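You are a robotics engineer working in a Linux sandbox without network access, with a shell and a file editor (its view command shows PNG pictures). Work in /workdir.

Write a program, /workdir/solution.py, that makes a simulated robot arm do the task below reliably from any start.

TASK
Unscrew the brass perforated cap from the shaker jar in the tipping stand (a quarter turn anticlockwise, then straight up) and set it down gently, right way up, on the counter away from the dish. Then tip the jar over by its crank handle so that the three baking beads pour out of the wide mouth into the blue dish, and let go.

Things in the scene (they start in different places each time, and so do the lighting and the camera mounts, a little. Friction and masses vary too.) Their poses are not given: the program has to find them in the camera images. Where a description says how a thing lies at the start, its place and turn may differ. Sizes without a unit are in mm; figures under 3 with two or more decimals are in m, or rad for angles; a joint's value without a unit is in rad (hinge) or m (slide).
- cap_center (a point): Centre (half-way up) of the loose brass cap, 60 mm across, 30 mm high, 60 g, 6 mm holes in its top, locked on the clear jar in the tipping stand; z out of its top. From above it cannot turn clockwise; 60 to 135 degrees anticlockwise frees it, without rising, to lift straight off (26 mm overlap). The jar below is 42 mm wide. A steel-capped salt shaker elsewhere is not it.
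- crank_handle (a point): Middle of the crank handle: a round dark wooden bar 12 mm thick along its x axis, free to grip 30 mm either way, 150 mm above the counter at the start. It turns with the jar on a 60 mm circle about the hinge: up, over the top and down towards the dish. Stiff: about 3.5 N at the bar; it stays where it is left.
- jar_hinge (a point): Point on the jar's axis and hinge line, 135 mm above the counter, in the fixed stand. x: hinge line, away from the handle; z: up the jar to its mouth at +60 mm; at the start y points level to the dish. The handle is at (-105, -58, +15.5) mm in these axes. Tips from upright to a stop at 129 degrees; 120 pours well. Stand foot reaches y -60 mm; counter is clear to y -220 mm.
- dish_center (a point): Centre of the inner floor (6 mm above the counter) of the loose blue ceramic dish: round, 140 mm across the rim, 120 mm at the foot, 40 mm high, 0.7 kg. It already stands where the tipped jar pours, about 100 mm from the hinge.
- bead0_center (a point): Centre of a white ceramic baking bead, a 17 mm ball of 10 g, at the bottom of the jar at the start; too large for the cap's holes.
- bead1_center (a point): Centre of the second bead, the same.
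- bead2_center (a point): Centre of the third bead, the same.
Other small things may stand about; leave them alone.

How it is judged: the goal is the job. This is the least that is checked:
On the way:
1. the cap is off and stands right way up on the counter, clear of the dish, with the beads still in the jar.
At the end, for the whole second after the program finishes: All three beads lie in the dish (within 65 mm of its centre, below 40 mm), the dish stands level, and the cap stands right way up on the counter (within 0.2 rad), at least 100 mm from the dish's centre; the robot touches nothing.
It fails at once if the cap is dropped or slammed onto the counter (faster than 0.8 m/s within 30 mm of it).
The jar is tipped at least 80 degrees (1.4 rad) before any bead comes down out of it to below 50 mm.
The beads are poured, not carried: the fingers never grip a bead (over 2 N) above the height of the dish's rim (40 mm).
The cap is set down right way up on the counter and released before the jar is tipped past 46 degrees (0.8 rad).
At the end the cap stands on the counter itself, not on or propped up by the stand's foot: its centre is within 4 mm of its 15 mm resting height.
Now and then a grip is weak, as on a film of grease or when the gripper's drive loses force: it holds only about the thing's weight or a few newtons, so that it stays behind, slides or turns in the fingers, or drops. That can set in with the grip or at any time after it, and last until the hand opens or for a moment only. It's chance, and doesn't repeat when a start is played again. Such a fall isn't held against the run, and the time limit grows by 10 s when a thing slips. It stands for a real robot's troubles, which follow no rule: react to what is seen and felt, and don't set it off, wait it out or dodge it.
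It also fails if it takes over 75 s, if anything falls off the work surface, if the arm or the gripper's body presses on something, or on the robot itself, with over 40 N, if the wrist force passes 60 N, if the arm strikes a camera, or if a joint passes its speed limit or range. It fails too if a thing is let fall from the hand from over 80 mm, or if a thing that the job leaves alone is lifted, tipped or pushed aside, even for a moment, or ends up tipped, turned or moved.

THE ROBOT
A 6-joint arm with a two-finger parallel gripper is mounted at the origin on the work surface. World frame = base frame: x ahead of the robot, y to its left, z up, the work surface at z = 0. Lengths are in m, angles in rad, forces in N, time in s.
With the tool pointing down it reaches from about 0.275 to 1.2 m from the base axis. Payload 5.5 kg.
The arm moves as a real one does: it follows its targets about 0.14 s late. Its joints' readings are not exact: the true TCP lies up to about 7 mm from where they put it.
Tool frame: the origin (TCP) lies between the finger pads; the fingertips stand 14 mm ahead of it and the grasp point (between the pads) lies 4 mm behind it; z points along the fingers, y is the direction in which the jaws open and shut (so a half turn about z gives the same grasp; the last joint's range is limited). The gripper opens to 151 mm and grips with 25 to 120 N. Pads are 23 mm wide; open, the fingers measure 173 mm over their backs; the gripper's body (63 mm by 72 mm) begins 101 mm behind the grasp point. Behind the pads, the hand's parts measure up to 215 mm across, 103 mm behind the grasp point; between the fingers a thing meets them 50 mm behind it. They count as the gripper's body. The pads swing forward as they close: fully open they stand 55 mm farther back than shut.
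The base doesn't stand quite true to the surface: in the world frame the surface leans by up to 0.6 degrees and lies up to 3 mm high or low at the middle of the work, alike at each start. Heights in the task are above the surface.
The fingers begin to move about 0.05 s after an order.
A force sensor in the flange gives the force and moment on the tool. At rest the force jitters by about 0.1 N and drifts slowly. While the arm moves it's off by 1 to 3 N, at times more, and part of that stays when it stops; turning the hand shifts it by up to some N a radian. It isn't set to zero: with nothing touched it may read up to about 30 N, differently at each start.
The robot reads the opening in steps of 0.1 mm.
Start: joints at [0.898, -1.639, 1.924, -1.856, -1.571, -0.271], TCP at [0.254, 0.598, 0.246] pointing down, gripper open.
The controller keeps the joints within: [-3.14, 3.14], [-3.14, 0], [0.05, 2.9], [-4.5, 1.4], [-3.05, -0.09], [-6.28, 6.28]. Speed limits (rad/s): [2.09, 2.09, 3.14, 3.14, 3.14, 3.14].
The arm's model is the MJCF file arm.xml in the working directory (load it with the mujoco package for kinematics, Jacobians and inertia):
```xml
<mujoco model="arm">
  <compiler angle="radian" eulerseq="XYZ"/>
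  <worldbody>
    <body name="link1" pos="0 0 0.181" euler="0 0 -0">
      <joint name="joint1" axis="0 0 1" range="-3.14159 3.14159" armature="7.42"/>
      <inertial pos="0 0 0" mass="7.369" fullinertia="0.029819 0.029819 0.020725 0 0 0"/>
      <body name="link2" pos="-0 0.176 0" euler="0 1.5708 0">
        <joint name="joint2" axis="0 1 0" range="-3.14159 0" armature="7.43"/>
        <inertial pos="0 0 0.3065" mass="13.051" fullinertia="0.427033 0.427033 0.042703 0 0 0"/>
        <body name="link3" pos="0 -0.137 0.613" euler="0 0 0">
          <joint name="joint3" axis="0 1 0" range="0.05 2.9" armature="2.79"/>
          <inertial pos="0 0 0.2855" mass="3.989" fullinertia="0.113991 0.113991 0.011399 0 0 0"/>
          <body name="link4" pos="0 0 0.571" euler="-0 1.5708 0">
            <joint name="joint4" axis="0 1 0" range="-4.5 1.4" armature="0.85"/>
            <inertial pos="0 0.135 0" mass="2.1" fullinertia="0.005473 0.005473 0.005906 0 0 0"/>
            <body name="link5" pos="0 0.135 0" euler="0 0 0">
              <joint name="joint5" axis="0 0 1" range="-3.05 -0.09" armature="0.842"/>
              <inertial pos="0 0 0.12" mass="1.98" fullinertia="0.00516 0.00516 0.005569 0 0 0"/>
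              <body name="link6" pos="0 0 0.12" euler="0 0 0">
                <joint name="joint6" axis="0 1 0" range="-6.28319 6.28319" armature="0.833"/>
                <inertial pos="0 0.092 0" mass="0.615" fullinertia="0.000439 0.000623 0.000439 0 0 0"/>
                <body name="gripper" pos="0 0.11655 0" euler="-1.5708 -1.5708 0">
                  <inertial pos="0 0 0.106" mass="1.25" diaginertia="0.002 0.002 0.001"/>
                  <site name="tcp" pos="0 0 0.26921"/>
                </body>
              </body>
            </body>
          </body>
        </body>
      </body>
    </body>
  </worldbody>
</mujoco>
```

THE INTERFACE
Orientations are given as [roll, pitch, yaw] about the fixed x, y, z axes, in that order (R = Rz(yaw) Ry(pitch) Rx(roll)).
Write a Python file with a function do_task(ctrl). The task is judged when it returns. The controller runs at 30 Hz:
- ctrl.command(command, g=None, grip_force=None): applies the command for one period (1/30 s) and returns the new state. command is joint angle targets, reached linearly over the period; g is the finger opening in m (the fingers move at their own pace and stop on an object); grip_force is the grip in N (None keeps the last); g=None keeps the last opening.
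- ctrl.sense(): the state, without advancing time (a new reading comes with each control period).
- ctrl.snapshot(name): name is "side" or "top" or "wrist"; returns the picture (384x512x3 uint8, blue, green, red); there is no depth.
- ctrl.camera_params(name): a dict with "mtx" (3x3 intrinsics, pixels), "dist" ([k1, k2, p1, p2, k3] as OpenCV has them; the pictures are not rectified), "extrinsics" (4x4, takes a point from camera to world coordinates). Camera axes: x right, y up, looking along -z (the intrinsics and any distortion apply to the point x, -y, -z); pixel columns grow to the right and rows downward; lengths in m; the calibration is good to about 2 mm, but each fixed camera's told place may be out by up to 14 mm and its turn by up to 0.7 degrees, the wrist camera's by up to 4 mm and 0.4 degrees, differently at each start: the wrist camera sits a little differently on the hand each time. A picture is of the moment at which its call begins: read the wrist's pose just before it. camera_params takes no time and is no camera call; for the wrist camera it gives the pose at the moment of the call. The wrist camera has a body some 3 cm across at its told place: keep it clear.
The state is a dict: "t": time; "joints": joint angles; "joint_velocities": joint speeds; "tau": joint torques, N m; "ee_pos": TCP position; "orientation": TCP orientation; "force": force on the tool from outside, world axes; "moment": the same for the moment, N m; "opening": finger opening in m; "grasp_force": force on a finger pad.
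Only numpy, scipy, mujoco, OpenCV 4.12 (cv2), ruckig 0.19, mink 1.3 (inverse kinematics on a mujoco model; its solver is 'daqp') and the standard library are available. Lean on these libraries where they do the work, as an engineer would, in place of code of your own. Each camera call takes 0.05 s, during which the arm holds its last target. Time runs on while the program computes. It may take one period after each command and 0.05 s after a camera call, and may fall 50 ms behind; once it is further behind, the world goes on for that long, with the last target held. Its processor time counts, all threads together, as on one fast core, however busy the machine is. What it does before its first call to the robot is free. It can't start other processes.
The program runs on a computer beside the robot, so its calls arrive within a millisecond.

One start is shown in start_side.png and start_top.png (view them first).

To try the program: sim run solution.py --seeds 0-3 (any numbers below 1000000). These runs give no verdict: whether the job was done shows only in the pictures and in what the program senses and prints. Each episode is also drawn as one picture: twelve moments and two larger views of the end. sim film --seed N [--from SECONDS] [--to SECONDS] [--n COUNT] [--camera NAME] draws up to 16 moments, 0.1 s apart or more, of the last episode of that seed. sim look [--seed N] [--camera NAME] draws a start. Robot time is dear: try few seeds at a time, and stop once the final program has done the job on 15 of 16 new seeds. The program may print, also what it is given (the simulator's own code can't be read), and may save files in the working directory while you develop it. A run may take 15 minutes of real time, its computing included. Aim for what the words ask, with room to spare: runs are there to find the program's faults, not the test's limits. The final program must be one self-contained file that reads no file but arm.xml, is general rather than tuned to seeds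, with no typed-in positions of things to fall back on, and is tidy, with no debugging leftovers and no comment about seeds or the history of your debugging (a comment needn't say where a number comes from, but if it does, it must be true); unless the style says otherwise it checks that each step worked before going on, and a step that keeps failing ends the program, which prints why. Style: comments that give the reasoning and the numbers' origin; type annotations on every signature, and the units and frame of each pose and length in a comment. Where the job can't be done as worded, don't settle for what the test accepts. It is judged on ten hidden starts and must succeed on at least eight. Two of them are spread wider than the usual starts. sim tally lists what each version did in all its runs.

View /workdir/start_side.png

View /workdir/start_top.png

```bash
cd /workdir; ls -la; sim --help; nproc; python -V
```

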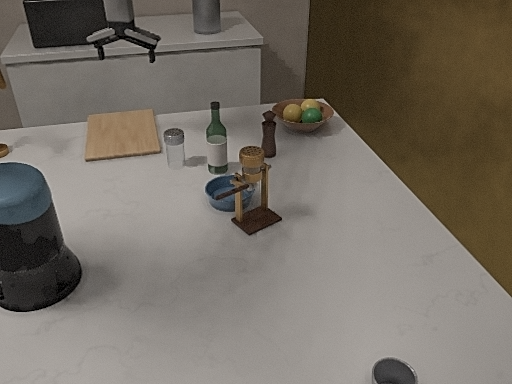

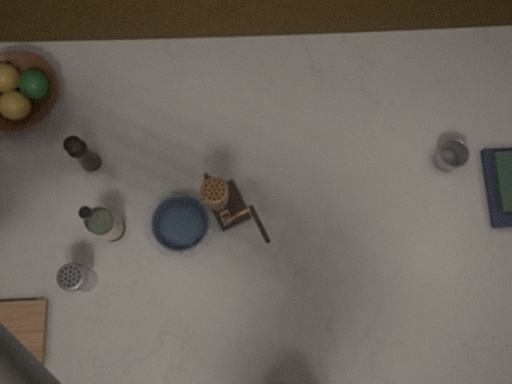

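```text
total 508
drwxr-xr-x  3 agent agent   4096 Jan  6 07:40 .
drwxr-xr-x 23 root  root    4096 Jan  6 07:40 ..
-rw-r--r--  1 agent agent   1917 Jan  1  1970 arm.xml
drwxr-xr-x  2 agent agent   4096 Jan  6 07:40 pics
-rw-r--r--  1 agent agent 263614 Jan  1  1970 start_side.png
-rw-r--r--  1 agent agent 235171 Jan  1  1970 start_top.png
usage: sim [-h] {run,look,film,tally} ...

positional arguments:
  {run,look,film,tally}

options:
  -h, --help            show this help message and exit
4
Python 3.13.15
```

```bash
cd /workdir; for c in run look film tally; do sim $c --help; done; ls pics; for s in 0 1 2 3 4 5; do sim look --seed $s; done; ls pics
```

```text
usage: sim run [-h] [--seeds SEEDS] [--film] program

positional arguments:
  program

options:
  -h, --help     show this help message and exit
  --seeds SEEDS
  --film
usage: sim look [-h] [--seed SEED] [--camera CAMERA]

options:
  -h, --help       show this help message and exit
  --seed SEED
  --camera CAMERA
usage: sim film [-h] [--seed SEED] [--from START] [--to STOP] [--n N]
                [--camera CAMERA]

options:
  -h, --help       show this help message and exit
  --seed SEED
  --from START
  --to STOP
  --n N
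  --camera CAMERA
usage: sim tally [-h] [program]

positional arguments:
  program

options:
  -h, --help  show this help message and exit
picture: /workdir/pics/look_1.png
picture: /workdir/pics/look_2.png
picture: /workdir/pics/look_3.png
picture: /workdir/pics/look_4.png
picture: /workdir/pics/look_5.png
picture: /workdir/pics/look_6.png
look_1.png
look_2.png
look_3.png
look_4.png
look_5.png
look_6.png
```

```bash
cd /workdir; python -c "
import cv2,numpy as np
im=[cv2.imread(f'pics/look_{i}.png') for i in range(1,7)]
print([i.shape for i in im])
"
```

View /workdir/pics/look_2.png

```text
[(384, 512, 3), (384, 512, 3), (384, 512, 3), (384, 512, 3), (384, 512, 3), (384, 512, 3)]
```

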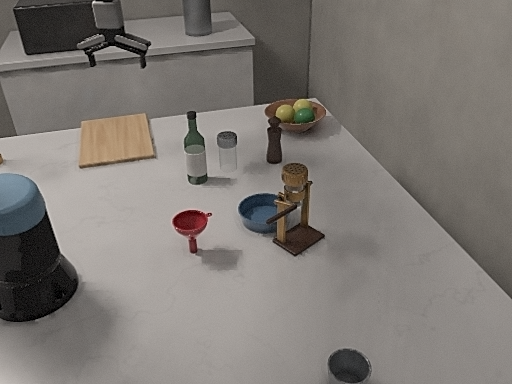

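```bash
cd /workdir; for s in $(seq 0 11); do sim look --seed $s --camera top; done >/dev/null; python -c "
import cv2,numpy as np
im=[cv2.imread(f'pics/look_{i}.png') for i in range(7,19)]
cv2.imwrite('m.png',np.vstack([np.hstack(im[i:i+3]) for i in range(0,12,3)]))
"
cat > probe.py <<'E'
import numpy as np, cv2
def do_task(ctrl):
    np.set_printoptions(precision=4,suppress=True)
    print(ctrl.sense())
    for n in ['side','top','wrist']:
        print(n,ctrl.camera_params(n))
    cv2.imwrite('w0.png',ctrl.snapshot('wrist'))
E
sim run probe.py --seeds 0
```

View /workdir/m.png

View /workdir/w0.png

```text
seed 0: ran (1.35 s)
  peaks (forces smoothed over 0.04 s; joint_speed as a share of its limit): {'wrist_N': 0.06, 'joint_speed': 0.0}
  printed:
    {'t': 0.0, 'joints': array([ 0.898 , -1.6387,  1.9242, -1.8563, -1.5708, -0.271 ]), 'joint_velocities': array([ 0.0016, -0.001 , -0.0028, -0.0015, -0.0021,  0.0001]), 'tau': array([ -0.2204, -39.6359, -47.3882,  -4.6359,  -0.018 ,   0.0244]), 'ee_pos': array([0.2542, 0.5982, 0.246 ]), 'orientation': array([3.1416, 0.    , 1.169 ]), 'force': array([  3.74  ,   6.9337, -11.5977]), 'moment': array([ 0.1622, -0.212 , -0.0736]), 'grasp_force': 0.0, 'opening': 0.150812}
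    side {'mtx': array([[485.6032,   0.    , 253.6565],
           [  0.    , 485.6032, 196.3036],
           [  0.    ,   0.    ,   1.    ]]), 'dist': array([-0.016,  0.   ,  0.   ,  0.   ,  0.   ]), 'extrinsics': array([[ 0.9706,  0.1343, -0.1996,  0.296 ],
           [-0.2406,  0.5331, -0.8111, -0.9073],
           [-0.0025,  0.8353,  0.5497,  0.7556],
           [ 0.    ,  0.    ,  0.    ,  1.    ]])}
    top {'mtx': array([[510.0035,   0.    , 258.3931],
           [  0.    , 510.0035, 195.0493],
           [  0.    ,   0.    ,   1.    ]]), 'dist': array([0.0609, 0.    , 0.    , 0.    , 0.    ]), 'extrinsics': array([[-0.0297,  0.975 , -0.2202,  0.2768],
           [-0.9996, -0.0287,  0.0075,  0.0225],
           [ 0.001 ,  0.2203,  0.9754,  1.2496],
           [ 0.    ,  0.    ,  0.    ,  1.    ]])}
    wrist {'mtx': array([[308.6116,   0.    , 253.9799],
           [  0.    , 308.6116, 189.7037],
           [  0.    ,   0.    ,   1.    ]]), 'dist': array([-0.0101,  0.    ,  0.    ,  0.    ,  0.    ]), 'extrinsics': array([[ 0.9201,  0.3674,  0.1355,  0.2935],
           [-0.3916,  0.8634,  0.3181,  0.6824],
           [-0.0002, -0.3457,  0.9383,  0.4564],
           [ 0.    ,  0.    ,  0.    ,  1.    ]])}
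1 run
```

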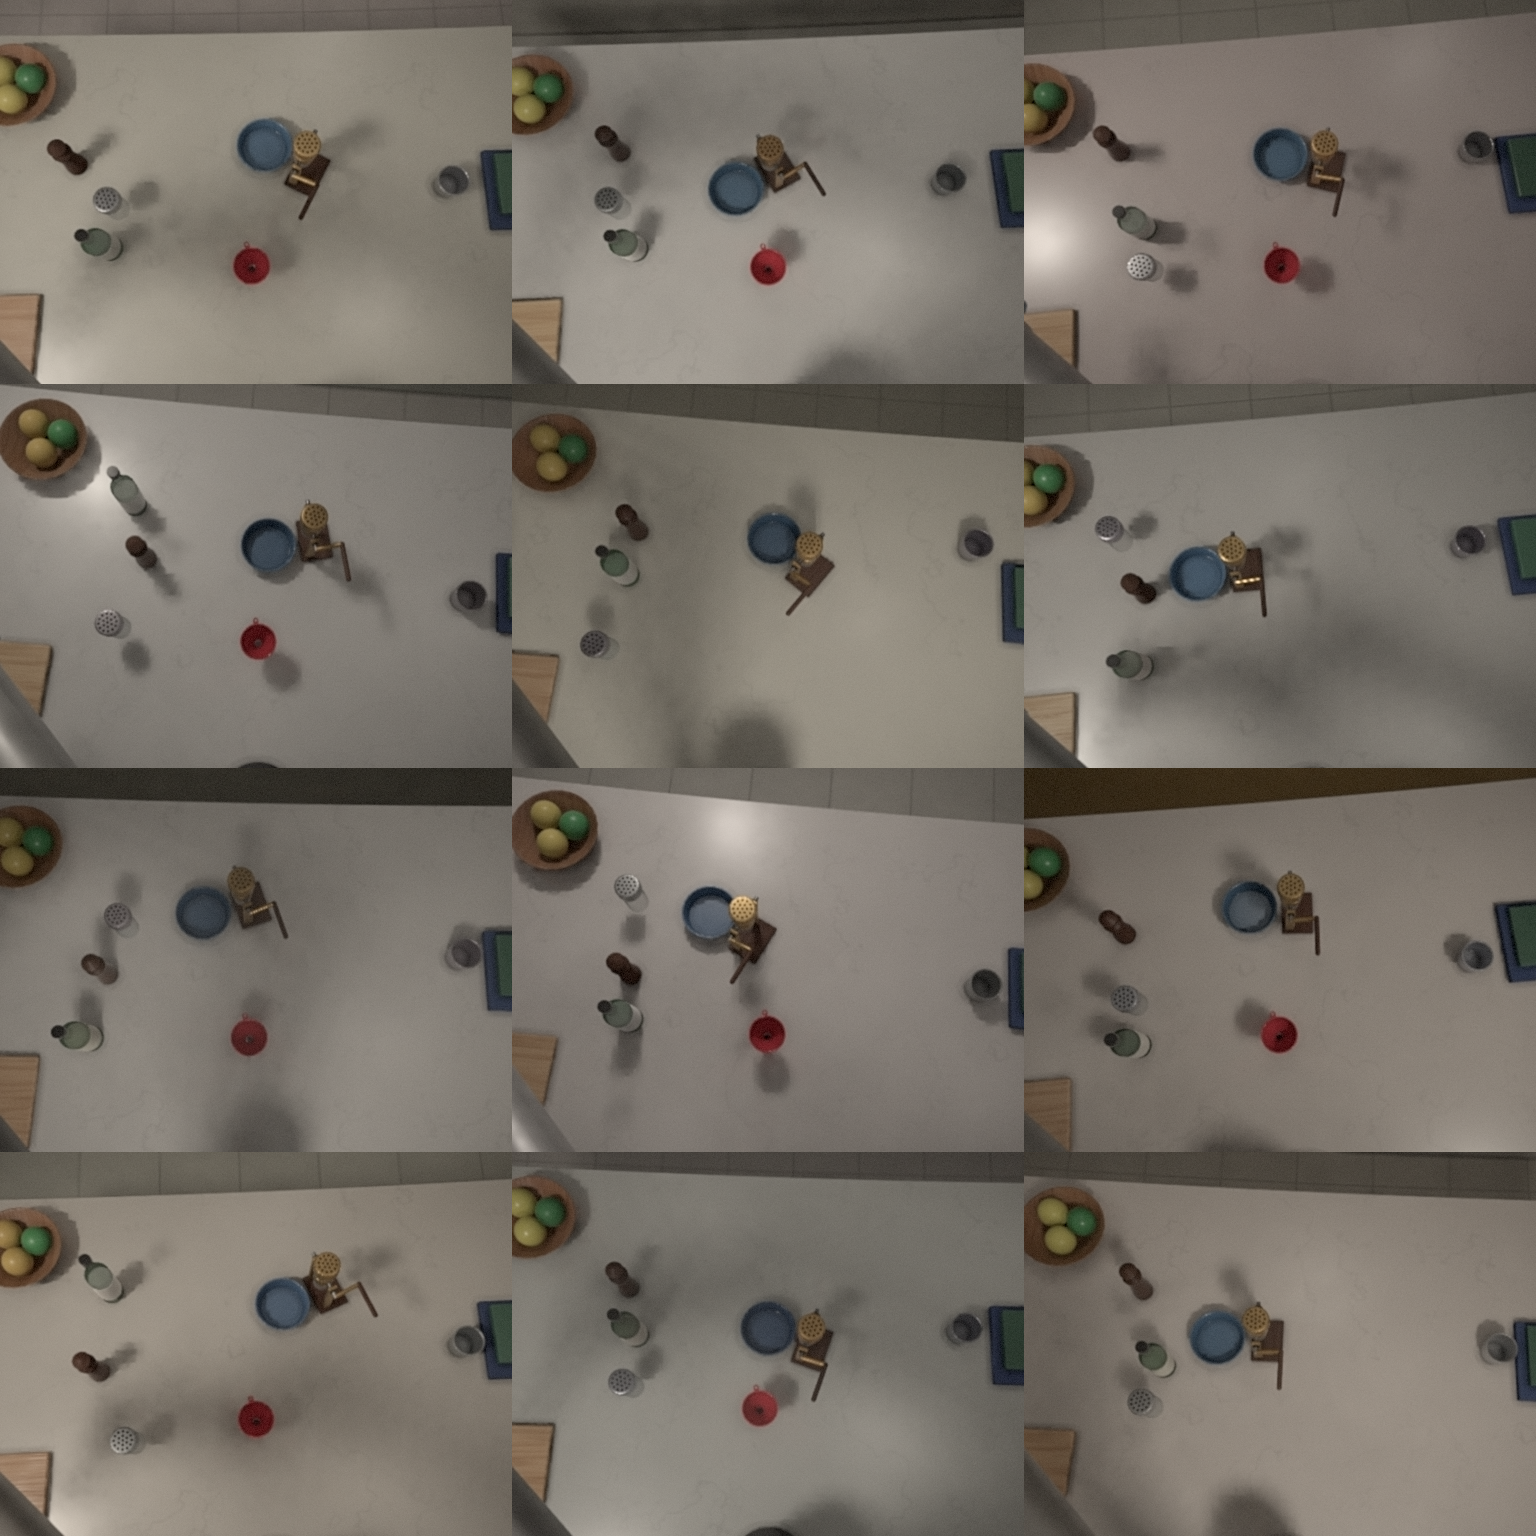

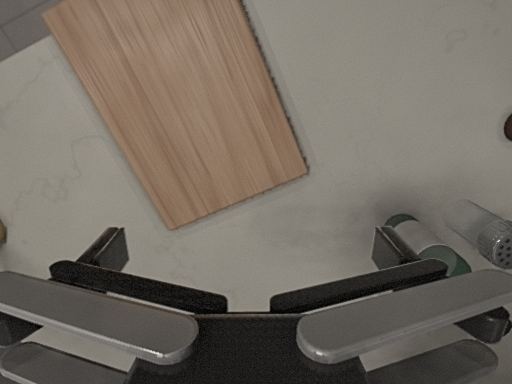

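```bash
cd /workdir; mkdir -p data; cat > probe.py <<'E'
import numpy as np, cv2, mujoco, mink, pickle, time, os
from ruckig import Ruckig, InputParameter, Trajectory
from scipy.spatial.transform import Rotation as Rot
DT=1/30
model=mujoco.MjModel.from_xml_path('arm.xml')
cfg=mink.Configuration(model)
task=mink.FrameTask('tcp','site',1.,1.)
def down(yaw): return Rot.from_euler('xyz',[np.pi,0,yaw]).as_matrix()
def ik(p,yaw):
    task.set_target(mink.SE3.from_rotation_and_translation(mink.SO3.from_matrix(down(yaw)),p))
    for _ in range(3):
        cfg.integrate_inplace(mink.solve_ik(cfg,[task],1.,'daqp',damping=1e-9,limits=[]),1.)
    return cfg.q.copy()
def back(cam,uv,z):
    n=cv2.undistortPoints(np.array(uv,float).reshape(-1,1,2),cam['mtx'],cam['dist']).reshape(-1,2)
    d=np.c_[n[:,0],-n[:,1],-np.ones(len(n))]@cam['extrinsics'][:3,:3].T
    o=cam['extrinsics'][:3,3]
    return o+d*((z-o[2])/d[:,2])[:,None]
def do_task(ctrl):
    np.set_printoptions(precision=4,suppress=True)
    s=ctrl.sense(); cfg.update(s['joints'])
    cur=np.r_[s['ee_pos'],s['orientation'][2]]
    log=[]
    def snap(n):
        st=ctrl.sense(); c=ctrl.camera_params(n); im=ctrl.snapshot(n); log.append((n,st,c,im)); return c,im
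    def move(t,g=None):
        nonlocal cur
        i=InputParameter(4); i.current_position=list(cur); i.target_position=list(t)
        i.max_velocity=[.4,.4,.4,1.8]; i.max_acceleration=[1,1,1,4]; i.max_jerk=[6,6,6,25]
        tr=Trajectory(4); Ruckig(4).calculate(i,tr)
        for k in range(1,int(tr.duration/DT)+2):
            x=np.array(tr.at_time(min(k*DT,tr.duration))[0]); ctrl.command(ik(x[:3],x[3]),g)
        cur=np.array(t,float)
        for k in range(14): s=ctrl.command(cfg.q.copy(),g)
        print(round(s['t'],2),s['ee_pos']-cur[:3],s['force'],s['opening'])
    c,im=snap('top'); snap('side')
    f=cv2.GaussianBlur(im,(3,3),0).astype(np.float32); f/=np.median(f.reshape(-1,3),0)
    b,g,r=cv2.split(f)
    def blobs(m,z):
        n,l,st,ce=cv2.connectedComponentsWithStats(m.astype(np.uint8))
        return [(st[i,4],back(c,ce[i],z)[0]) for i in range(1,n) if st[i,4]>100]
    D=max([x for x in blobs(b>1.4*r,.02) if abs(x[1][1])<.4 and x[1][0]>.3],key=lambda x:x[0])[1]
    C=max([x for x in blobs((r>1.5*b)&(g>1.25*b)&(g>.45),.195) if np.linalg.norm((x[1]-D)[:2])<.15],key=lambda x:x[0])[1]
    print(D,C)
    yaw=np.arctan2(*(D-C)[1::-1])-np.pi/2
    ex=np.array([np.cos(yaw),np.sin(yaw),0])
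    move(cur+[0,0,.09,0])
    move(np.r_[C[:2]-.08*ex[:2],.32,yaw]); snap('wrist')
    move(np.r_[C[:2]-.08*ex[:2],.25,yaw]); snap('wrist')
    for dy in (np.pi/2,0,-np.pi/2):
        move(np.r_[C[:2],.24,yaw+dy]); snap('wrist')
    snap('top'); snap('side')
    if not os.path.exists('data/0.pkl'):
        move(np.r_[C[:2],.30,yaw])
        for g in (.12,.09,.06,.03,.012,0):
            move(cur,g); move(cur,g); snap('wrist'); snap('side')
    pickle.dump(log,open(f'data/{len(os.listdir("data"))}.pkl','wb'))
E
sim run probe.py --seeds 0; sim run probe.py --seeds 6-7
python -c "
import pickle,cv2,numpy as np
L=[x[3] for k in range(3) for x in [y for y in pickle.load(open(f'data/{k}.pkl','rb')) if y[0]=='wrist'][:4]]
cv2.imwrite('m.png',np.vstack([np.hstack(L[i:i+4]) for i in range(0,12,4)]))
L=[y[3] for y in pickle.load(open(f'data/0.pkl','rb')) if y[0]=='wrist'][5:]
cv2.imwrite('m2.png',np.vstack([np.hstack(L[i:i+3]) for i in range(0,6,3)]))
"
```

View /workdir/m.png

View /workdir/m2.png

```text
seed 0: ran (21.35 s)
  peaks (forces smoothed over 0.04 s; joint_speed as a share of its limit): {'wrist_N': 2.09, 'joint_speed': 0.57}
  printed:
    [ 0.684  -0.0054  0.02  ] [ 0.6263 -0.0936  0.195 ]
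    1.37 [-0.  0. -0.] [  3.6855   7.3268 -12.0817] 0.150812
    4.03 [-0.  0.  0.] [  9.2191  -3.5165 -11.7084] 0.150812
    5.28 [0. 0. 0.] [  9.6809  -3.9421 -11.4717] 0.150812
    7.3 [-0.  0.  0.] [  4.6031   7.0566 -11.815 ] 0.150812
    9.32 [-0. -0. -0.] [  9.1313  -3.9638 -11.6981] 0.150812
    11.33 [-0. -0. -0.] [ -1.295   -8.4819 -12.1073] 0.150812
    13.45 [-0. -0. -0.] [  9.4579  -3.9462 -11.9998] 0.150812
    13.95 [0. 0. 0.] [  9.4633  -3.9004 -12.043 ] 0.120028
    14.45 [ 0.  0. -0.] [  9.4561  -4.0748 -12.02  ] 0.120028
    15.05 [ 0.  0. -0.] [  9.6637  -4.0963 -11.9914] 0.089984
    15.55 [ 0. -0.  0.] [  9.5793  -4.2101 -12.2286] 0.089984
    16.15 [ 0.  0. -0.] [  9.5837  -4.0613 -12.1498] 0.05994
    16.65 [0. 0. 0.] [  9.6034  -3.9893 -12.0411] 0.05994
    17.25 [-0. -0.  0.] [  9.3562  -3.8715 -12.0899] 0.030043999999999998
    17.75 [-0.  0. -0.] [  9.6521  -4.0317 -12.2062] 0.030043999999999998
    18.35 [-0. -0. -0.] [  9.6947  -4.0835 -12.1856] 0.011987999999999999
    18.85 [ 0. -0. -0.] [  9.7126  -4.1547 -12.0076] 0.011987999999999999
    19.45 [-0. -0. -0.] [  9.5742  -4.0778 -12.0024] 0.0
    19.95 [0. 0. 0.] [  9.602   -4.1132 -12.0245] 0.0
seed 0 drawn, picture: /workdir/pics/film_2_0.png
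1 run
seed 6: ran (12.52 s)
  peaks (forces smoothed over 0.04 s; joint_speed as a share of its limit): {'wrist_N': 2.33, 'joint_speed': 0.57}
  printed:
    [0.696  0.1504 0.02  ] [0.695  0.0575 0.195 ]
    1.37 [ 0. -0. -0.] [-4.049   9.5383  0.9239] 0.150812
    3.77 [-0.  0.  0.] [-1.1131  5.0557  1.1914] 0.150812
    5.02 [-0. -0.  0.] [-1.4392  4.894   1.5064] 0.150812
    7.03 [-0. -0. -0.] [-5.8086  9.8272  0.7816] 0.150812
    9.05 [0. 0. 0.] [-1.2547  5.0009  1.4032] 0.150812
    11.07 [-0.  0. -0.] [-6.4391  0.1393  1.2817] 0.150812
seed 7: ran (12.28 s)
  peaks (forces smoothed over 0.04 s; joint_speed as a share of its limit): {'wrist_N': 2.28, 'joint_speed': 0.58}
  printed:
    [0.6877 0.2331 0.02  ] [0.6117 0.108  0.195 ]
    1.37 [ 0. -0. -0.] [ 2.2084 -6.3416  0.1663] 0.150812
    3.53 [-0.  0. -0.] [  0.315  -10.3283   0.847 ] 0.150812
    4.78 [ 0. -0.  0.] [  0.5697 -10.5193   1.0646] 0.150812
    6.8 [-0.  0. -0.] [ 1.976  -6.604   1.1448] 0.150812
    8.82 [ 0. -0.  0.] [  0.0906 -10.6738   0.8254] 0.150812
    10.83 [0. 0. 0.] [-3.5993 -8.4052  0.8248] 0.150812
seed 6 drawn, picture: /workdir/pics/film_4_6.png
seed 7 drawn, picture: /workdir/pics/film_4_7.png
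2 run
```

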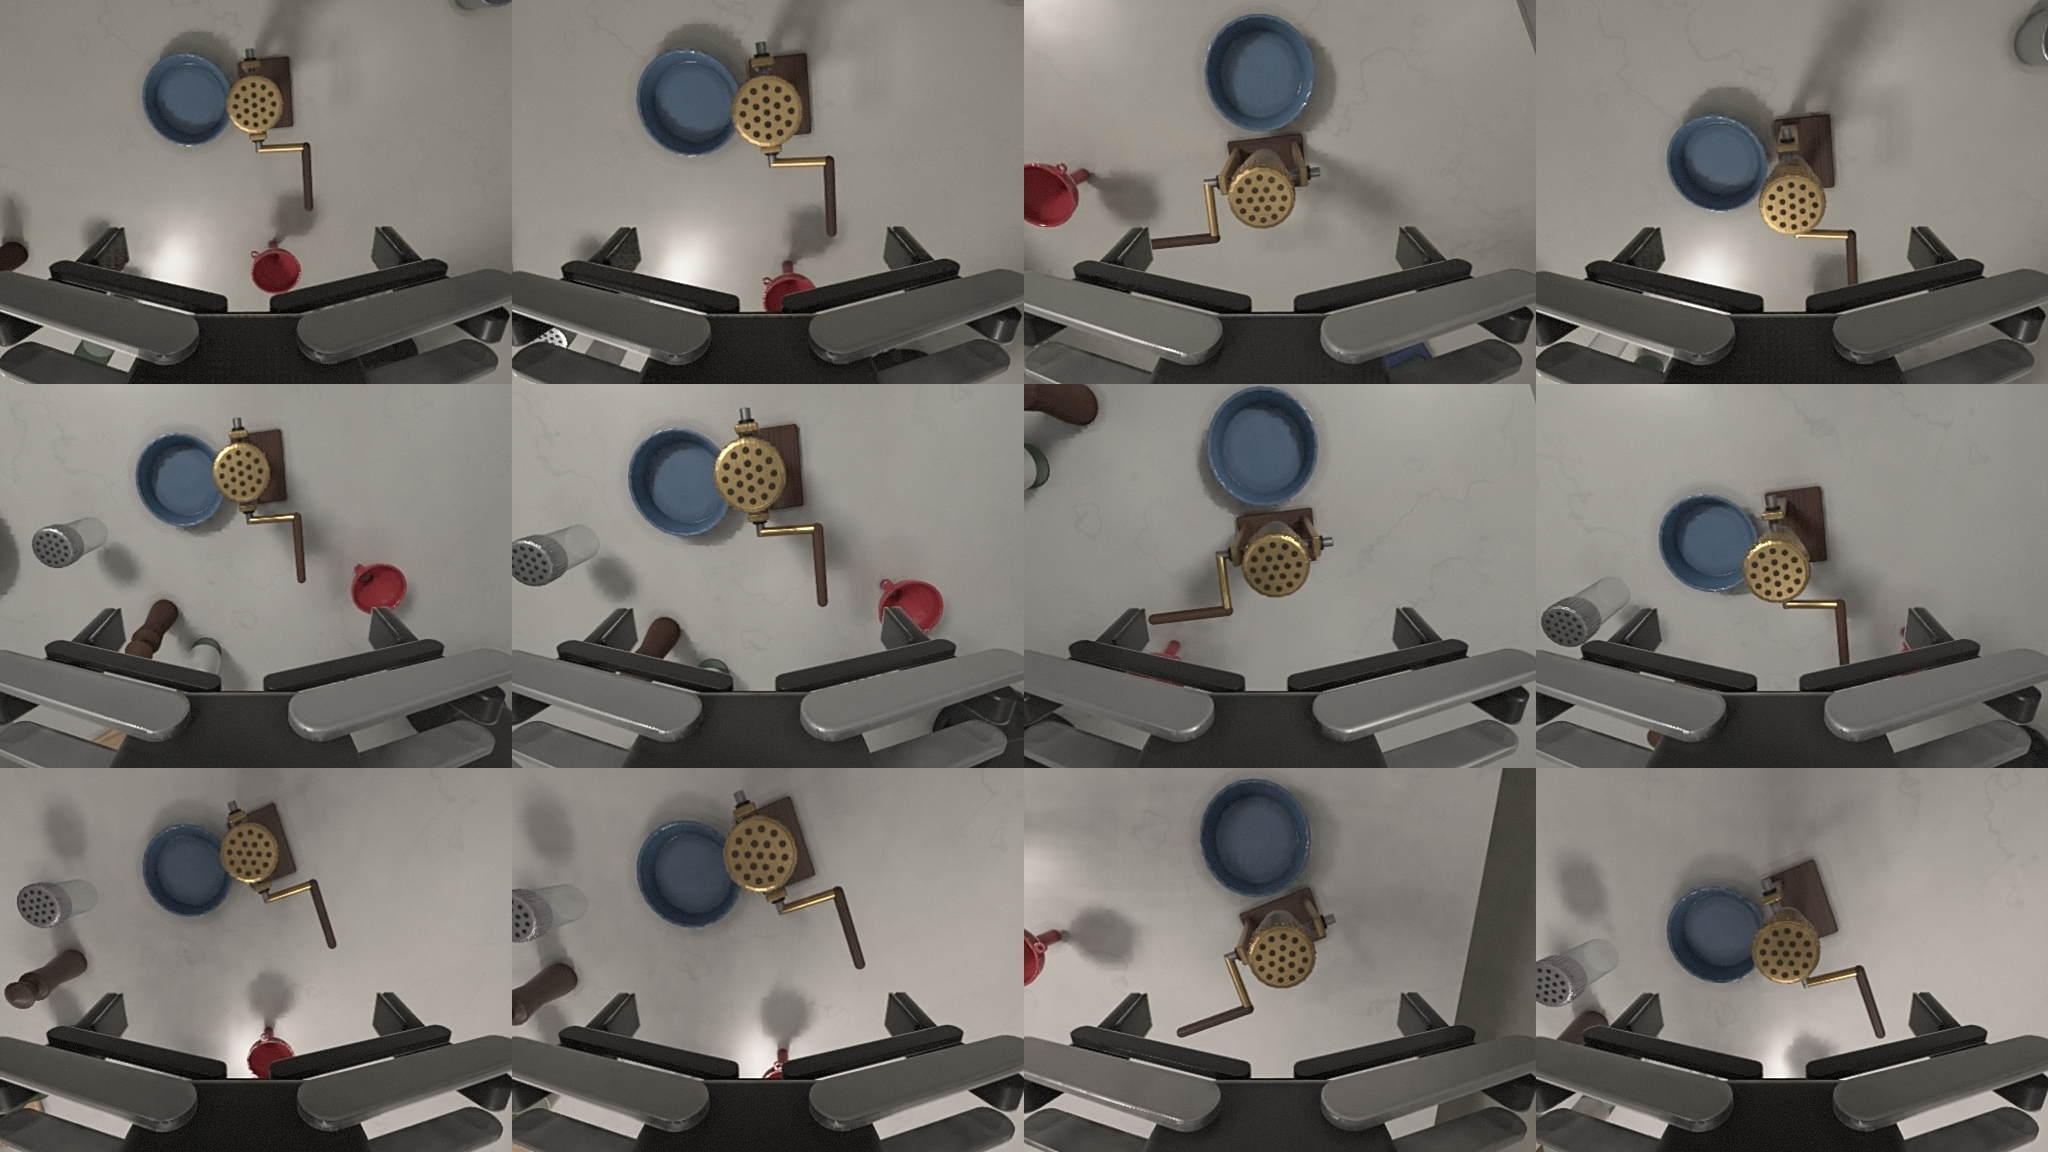

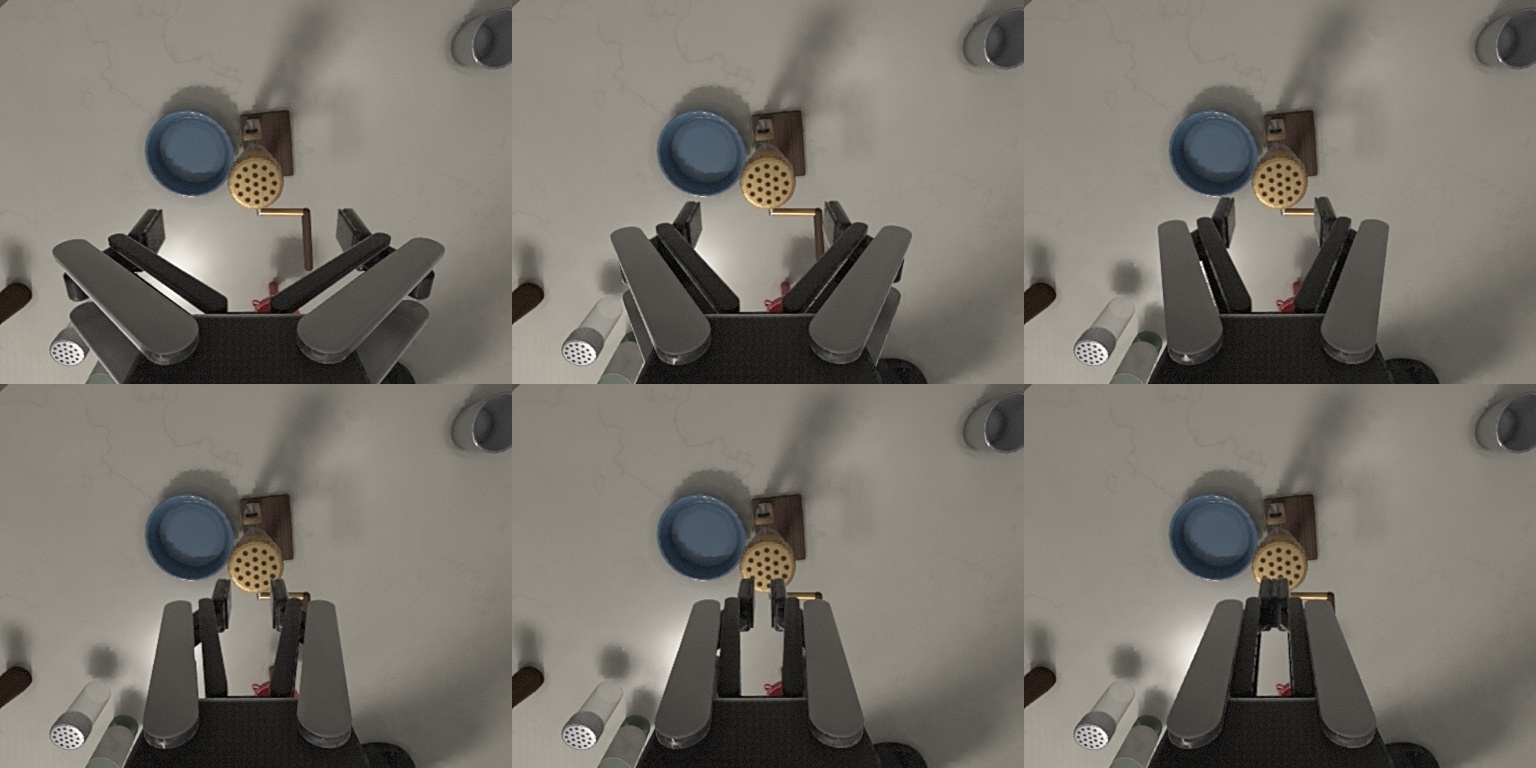

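```bash
cd /workdir; cat > an.py <<'E'
import pickle,cv2,numpy as np
from probe import back
np.set_printoptions(precision=4,suppress=True,linewidth=150)
T=[]
for k in range(3):
    W=[y for y in pickle.load(open(f'data/{k}.pkl','rb')) if y[0]=='wrist']
    for i in (1,2):
        n,s,c,im=W[i]
        T.append(cv2.resize(im[20:250,150:350] if i==1 else im[60:290,120:320],None,fx=3.3,fy=3.3,interpolation=cv2.INTER_CUBIC))
    from scipy.spatial.transform import Rotation as R
    M=np.eye(4);M[:3,:3]=R.from_euler('xyz',s['orientation']).as_matrix();M[:3,3]=s['ee_pos']
    print(np.linalg.inv(M)@c['extrinsics'],c['mtx'])
cv2.imwrite('m.png',np.vstack([np.hstack(T[0::2]),np.hstack(T[1::2])]))
W=[y for y in pickle.load(open(f'data/0.pkl','rb')) if y[0]=='wrist']
# fingertip corner
for i in [4,5,6,7,8,9,10]:
    n,s,c,im=W[i]
    g=cv2.cvtColor(im,cv2.COLOR_BGR2GRAY)
    print(s['opening'])
cv2.imwrite('m2.png',np.vstack([cv2.resize(W[i][3][185:275,70:440],None,fx=4,fy=4,interpolation=cv2.INTER_CUBIC) for i in (1,6,7,9)]))
E
python an.py
```

View /workdir/m.png

View /workdir/m2.png

```text
[[-0.0005  0.9383  0.3457  0.0928]
 [ 1.      0.0004  0.0004  0.0033]
 [ 0.0002  0.3457 -0.9383 -0.2104]
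 [ 0.      0.      0.      1.    ]] [[308.6116   0.     253.9799]
 [  0.     308.6116 189.7037]
 [  0.       0.       1.    ]]
[[-0.0005  0.9383  0.3457  0.0928]
 [ 1.      0.0004  0.0004  0.0033]
 [ 0.0002  0.3457 -0.9383 -0.2104]
 [ 0.      0.      0.      1.    ]] [[308.6116   0.     253.9799]
 [  0.     308.6116 189.7037]
 [  0.       0.       1.    ]]
[[-0.0005  0.9383  0.3457  0.0928]
 [ 1.      0.0005  0.0003  0.0033]
 [ 0.0002  0.3457 -0.9383 -0.2104]
 [ 0.      0.      0.      1.    ]] [[308.6116   0.     253.9799]
 [  0.     308.6116 189.7037]
 [  0.       0.       1.    ]]
0.150812
0.120028
0.089984
0.05994
0.030043999999999998
0.011987999999999999
0.0
```

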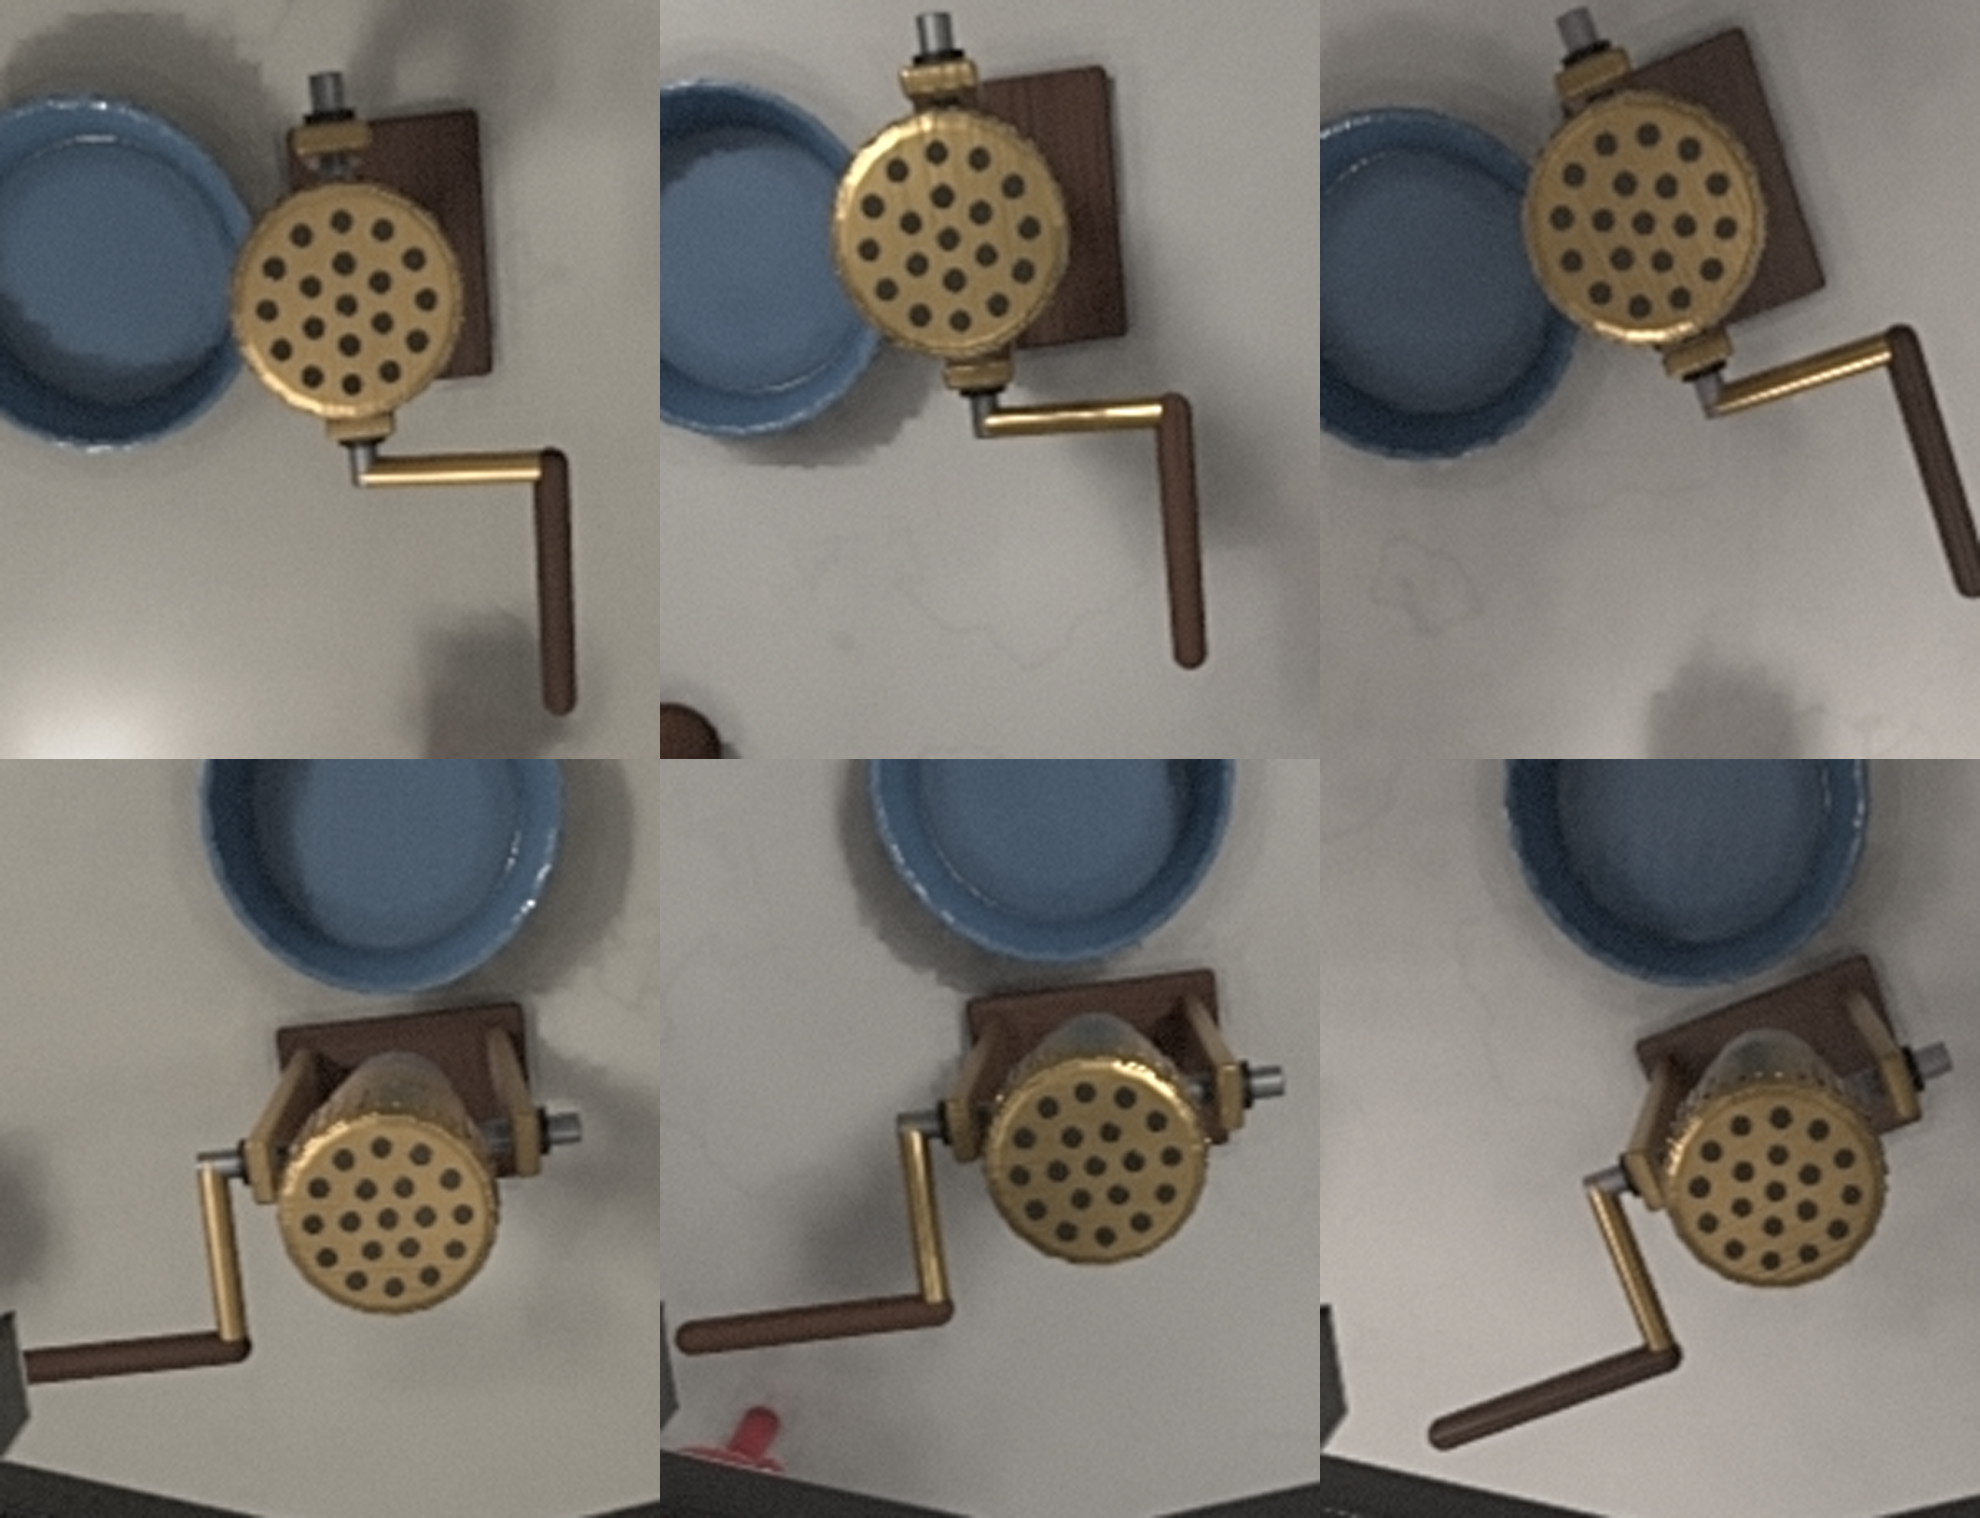

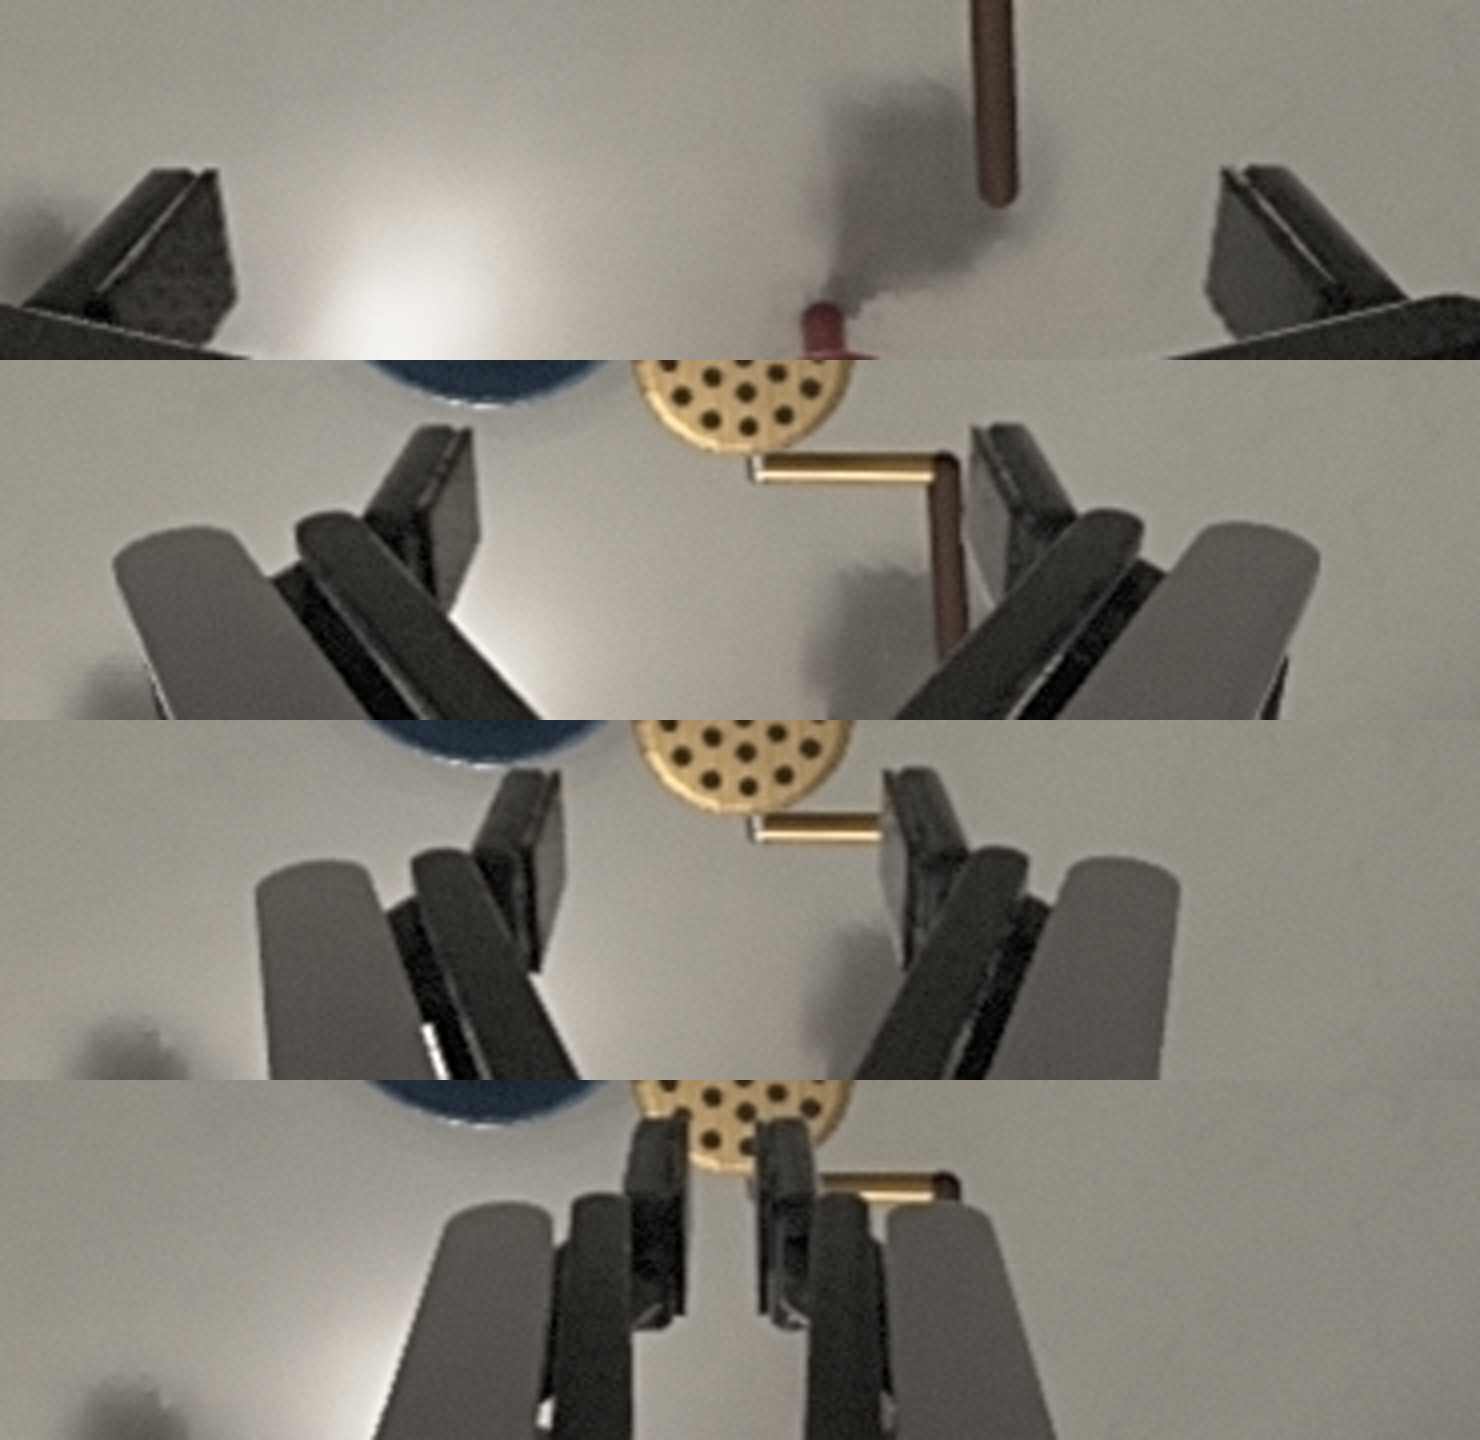

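```bash
cd /workdir; cat > an.py <<'E'
import pickle,cv2,numpy as np
from probe import back
from scipy.optimize import least_squares
from scipy.spatial.transform import Rotation as R
from scipy.spatial.distance import cdist
np.set_printoptions(precision=4,suppress=True,linewidth=150)
def proj(c,P,e=np.zeros(3)):
    E=c['extrinsics']; q=((P-E[:3,3])@E[:3,:3]-e)*[1,-1,-1]
    return cv2.projectPoints(q,np.zeros(3),np.zeros(3),c['mtx'],c['dist'])[0].reshape(-1,2)
def holes(c,im):
    r=im[:,:,2]
    cl=cv2.morphologyEx(r,cv2.MORPH_CLOSE,cv2.getStructuringElement(2,(13,13)))
    m=(r<0.62*cl).astype(np.uint8)
    n,l,st,ce=cv2.connectedComponentsWithStats(m)
    ce=ce[(st[:,4]>8)&(st[:,4]<90)]
    P=back(c,ce,.199); d=cdist(P,P)
    i=np.argmax(((abs(d-.011)<.002)|(abs(d-.021)<.002)).sum(1)); k=d[i]<.025
    return ce[k],d[i][k]
for k in range(3):
    W=[y for y in pickle.load(open(f'data/{k}.pkl','rb')) if y[0]=='wrist'][:5]
    H=[holes(c,im) for n,s,c,im in W]; print([len(h[0]) for h in H])
    def pat(x):
        a=np.arange(6)*np.pi/3+x[3]; b=np.arange(12)*np.pi/6+x[3]+x[6]
        return np.r_[[[0,0,0]],np.c_[x[4]*np.cos(a),x[4]*np.sin(a),0*a],np.c_[x[5]*np.cos(b),x[5]*np.sin(b),0*b]]+x[:3]
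    def res(x):
        o=[]
        for (n,s,c,im),(uv,_) in zip(W,H):
            p=proj(c,pat(x),x[7:10]); o.append((p[cdist(uv,p).argmin(1)]-uv).ravel())
        return np.r_[np.concatenate(o),x[7:10]*20]
    c0=back(W[1][2],H[1][0],.199).mean(0)
    best=min((least_squares(res,np.r_[c0,a,.011,.021,.1,0,0,0],x_scale=[1,1,1,50,1,1,50,1,1,1]) for a in (0,.35,.7)),key=lambda r:r.cost)
    print(best.x,np.sqrt(np.mean(best.fun**2)))
    for (n,s,c,im),(uv,_) in zip(W,H): print('  ',back(c,uv,best.x[2]).mean(0))
    im=W[1][3]; f=im/np.median(im[:220].reshape(-1,3),0)
    print(np.median(im[:220].reshape(-1,3),0))
    print(f[[200,190,170][k],[312,303,340][k]:[326,317,354][k]].T)
E
python an.py
```

```text
[19, 19, 19, 19, 19]
[ 0.614  -0.0911  0.1989 -0.5153  0.01    0.02    0.5251  0.0003  0.0033  0.001 ] 0.5419391253228113
   [ 0.6117 -0.088   0.1989]
   [ 0.6117 -0.0885  0.1989]
   [ 0.6118 -0.0944  0.1989]
   [ 0.6108 -0.0895  0.1989]
   [ 0.6157 -0.0885  0.1989]
[129. 138. 143.]
[[0.8372 0.4186 0.2636 0.3178 0.3488 0.3953 0.3798 0.3643 0.3333 0.2326 0.2403 0.5891 0.969  1.0698]
 [0.8406 0.4493 0.3043 0.3478 0.3768 0.4275 0.4058 0.3913 0.3623 0.2681 0.2754 0.6014 0.971  1.0652]
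 [0.8601 0.4965 0.3706 0.4266 0.4685 0.5105 0.4965 0.4825 0.4406 0.3427 0.3357 0.6364 0.979  1.0629]]
[19, 19, 19, 19, 19]
[ 0.618   0.1136  0.1971  0.6336  0.01    0.02   -0.0035  0.0018  0.002   0.0003] 0.4829451276439963
   [0.6174 0.1169 0.1971]
   [0.6178 0.1167 0.1971]
   [0.6155 0.1123 0.1971]
   [0.6169 0.1157 0.1971]
   [0.6202 0.1144 0.1971]
[143. 149. 153.]
[[0.5734 0.2867 0.3357 0.3497 0.3636 0.3497 0.3497 0.3147 0.2587 0.2098 0.2867 0.7692 0.958  0.9371]
 [0.5906 0.3221 0.3758 0.396  0.4027 0.396  0.396  0.3624 0.302  0.2483 0.3154 0.7718 0.953  0.9329]
 [0.6471 0.4052 0.4706 0.4967 0.5163 0.5033 0.5033 0.4641 0.3922 0.3268 0.3725 0.8039 0.9673 0.9412]]
[19, 19, 19, 19, 19]
[ 0.7009  0.0587  0.1991  0.4554  0.01    0.02   -0.5255 -0.0001  0.0014  0.0005] 0.4946594551160054
   [0.6993 0.0595 0.1991]
   [0.6995 0.0593 0.1991]
   [0.7013 0.0568 0.1991]
   [0.6994 0.058  0.1991]
   [0.7006 0.0599 0.1991]
[132. 138. 143.]
[[0.3561 0.3939 0.3561 0.2652 0.2879 0.5985 1.0833 1.2273 1.197  1.2121 1.1667 1.1742 1.1591 1.1591]
 [0.3841 0.4203 0.3841 0.2971 0.3188 0.6159 1.0725 1.2174 1.1884 1.2029 1.1594 1.1667 1.1594 1.1522]
 [0.4615 0.4965 0.4545 0.3636 0.3776 0.6503 1.0909 1.2238 1.1958 1.2098 1.1608 1.1748 1.1608 1.1608]]
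```

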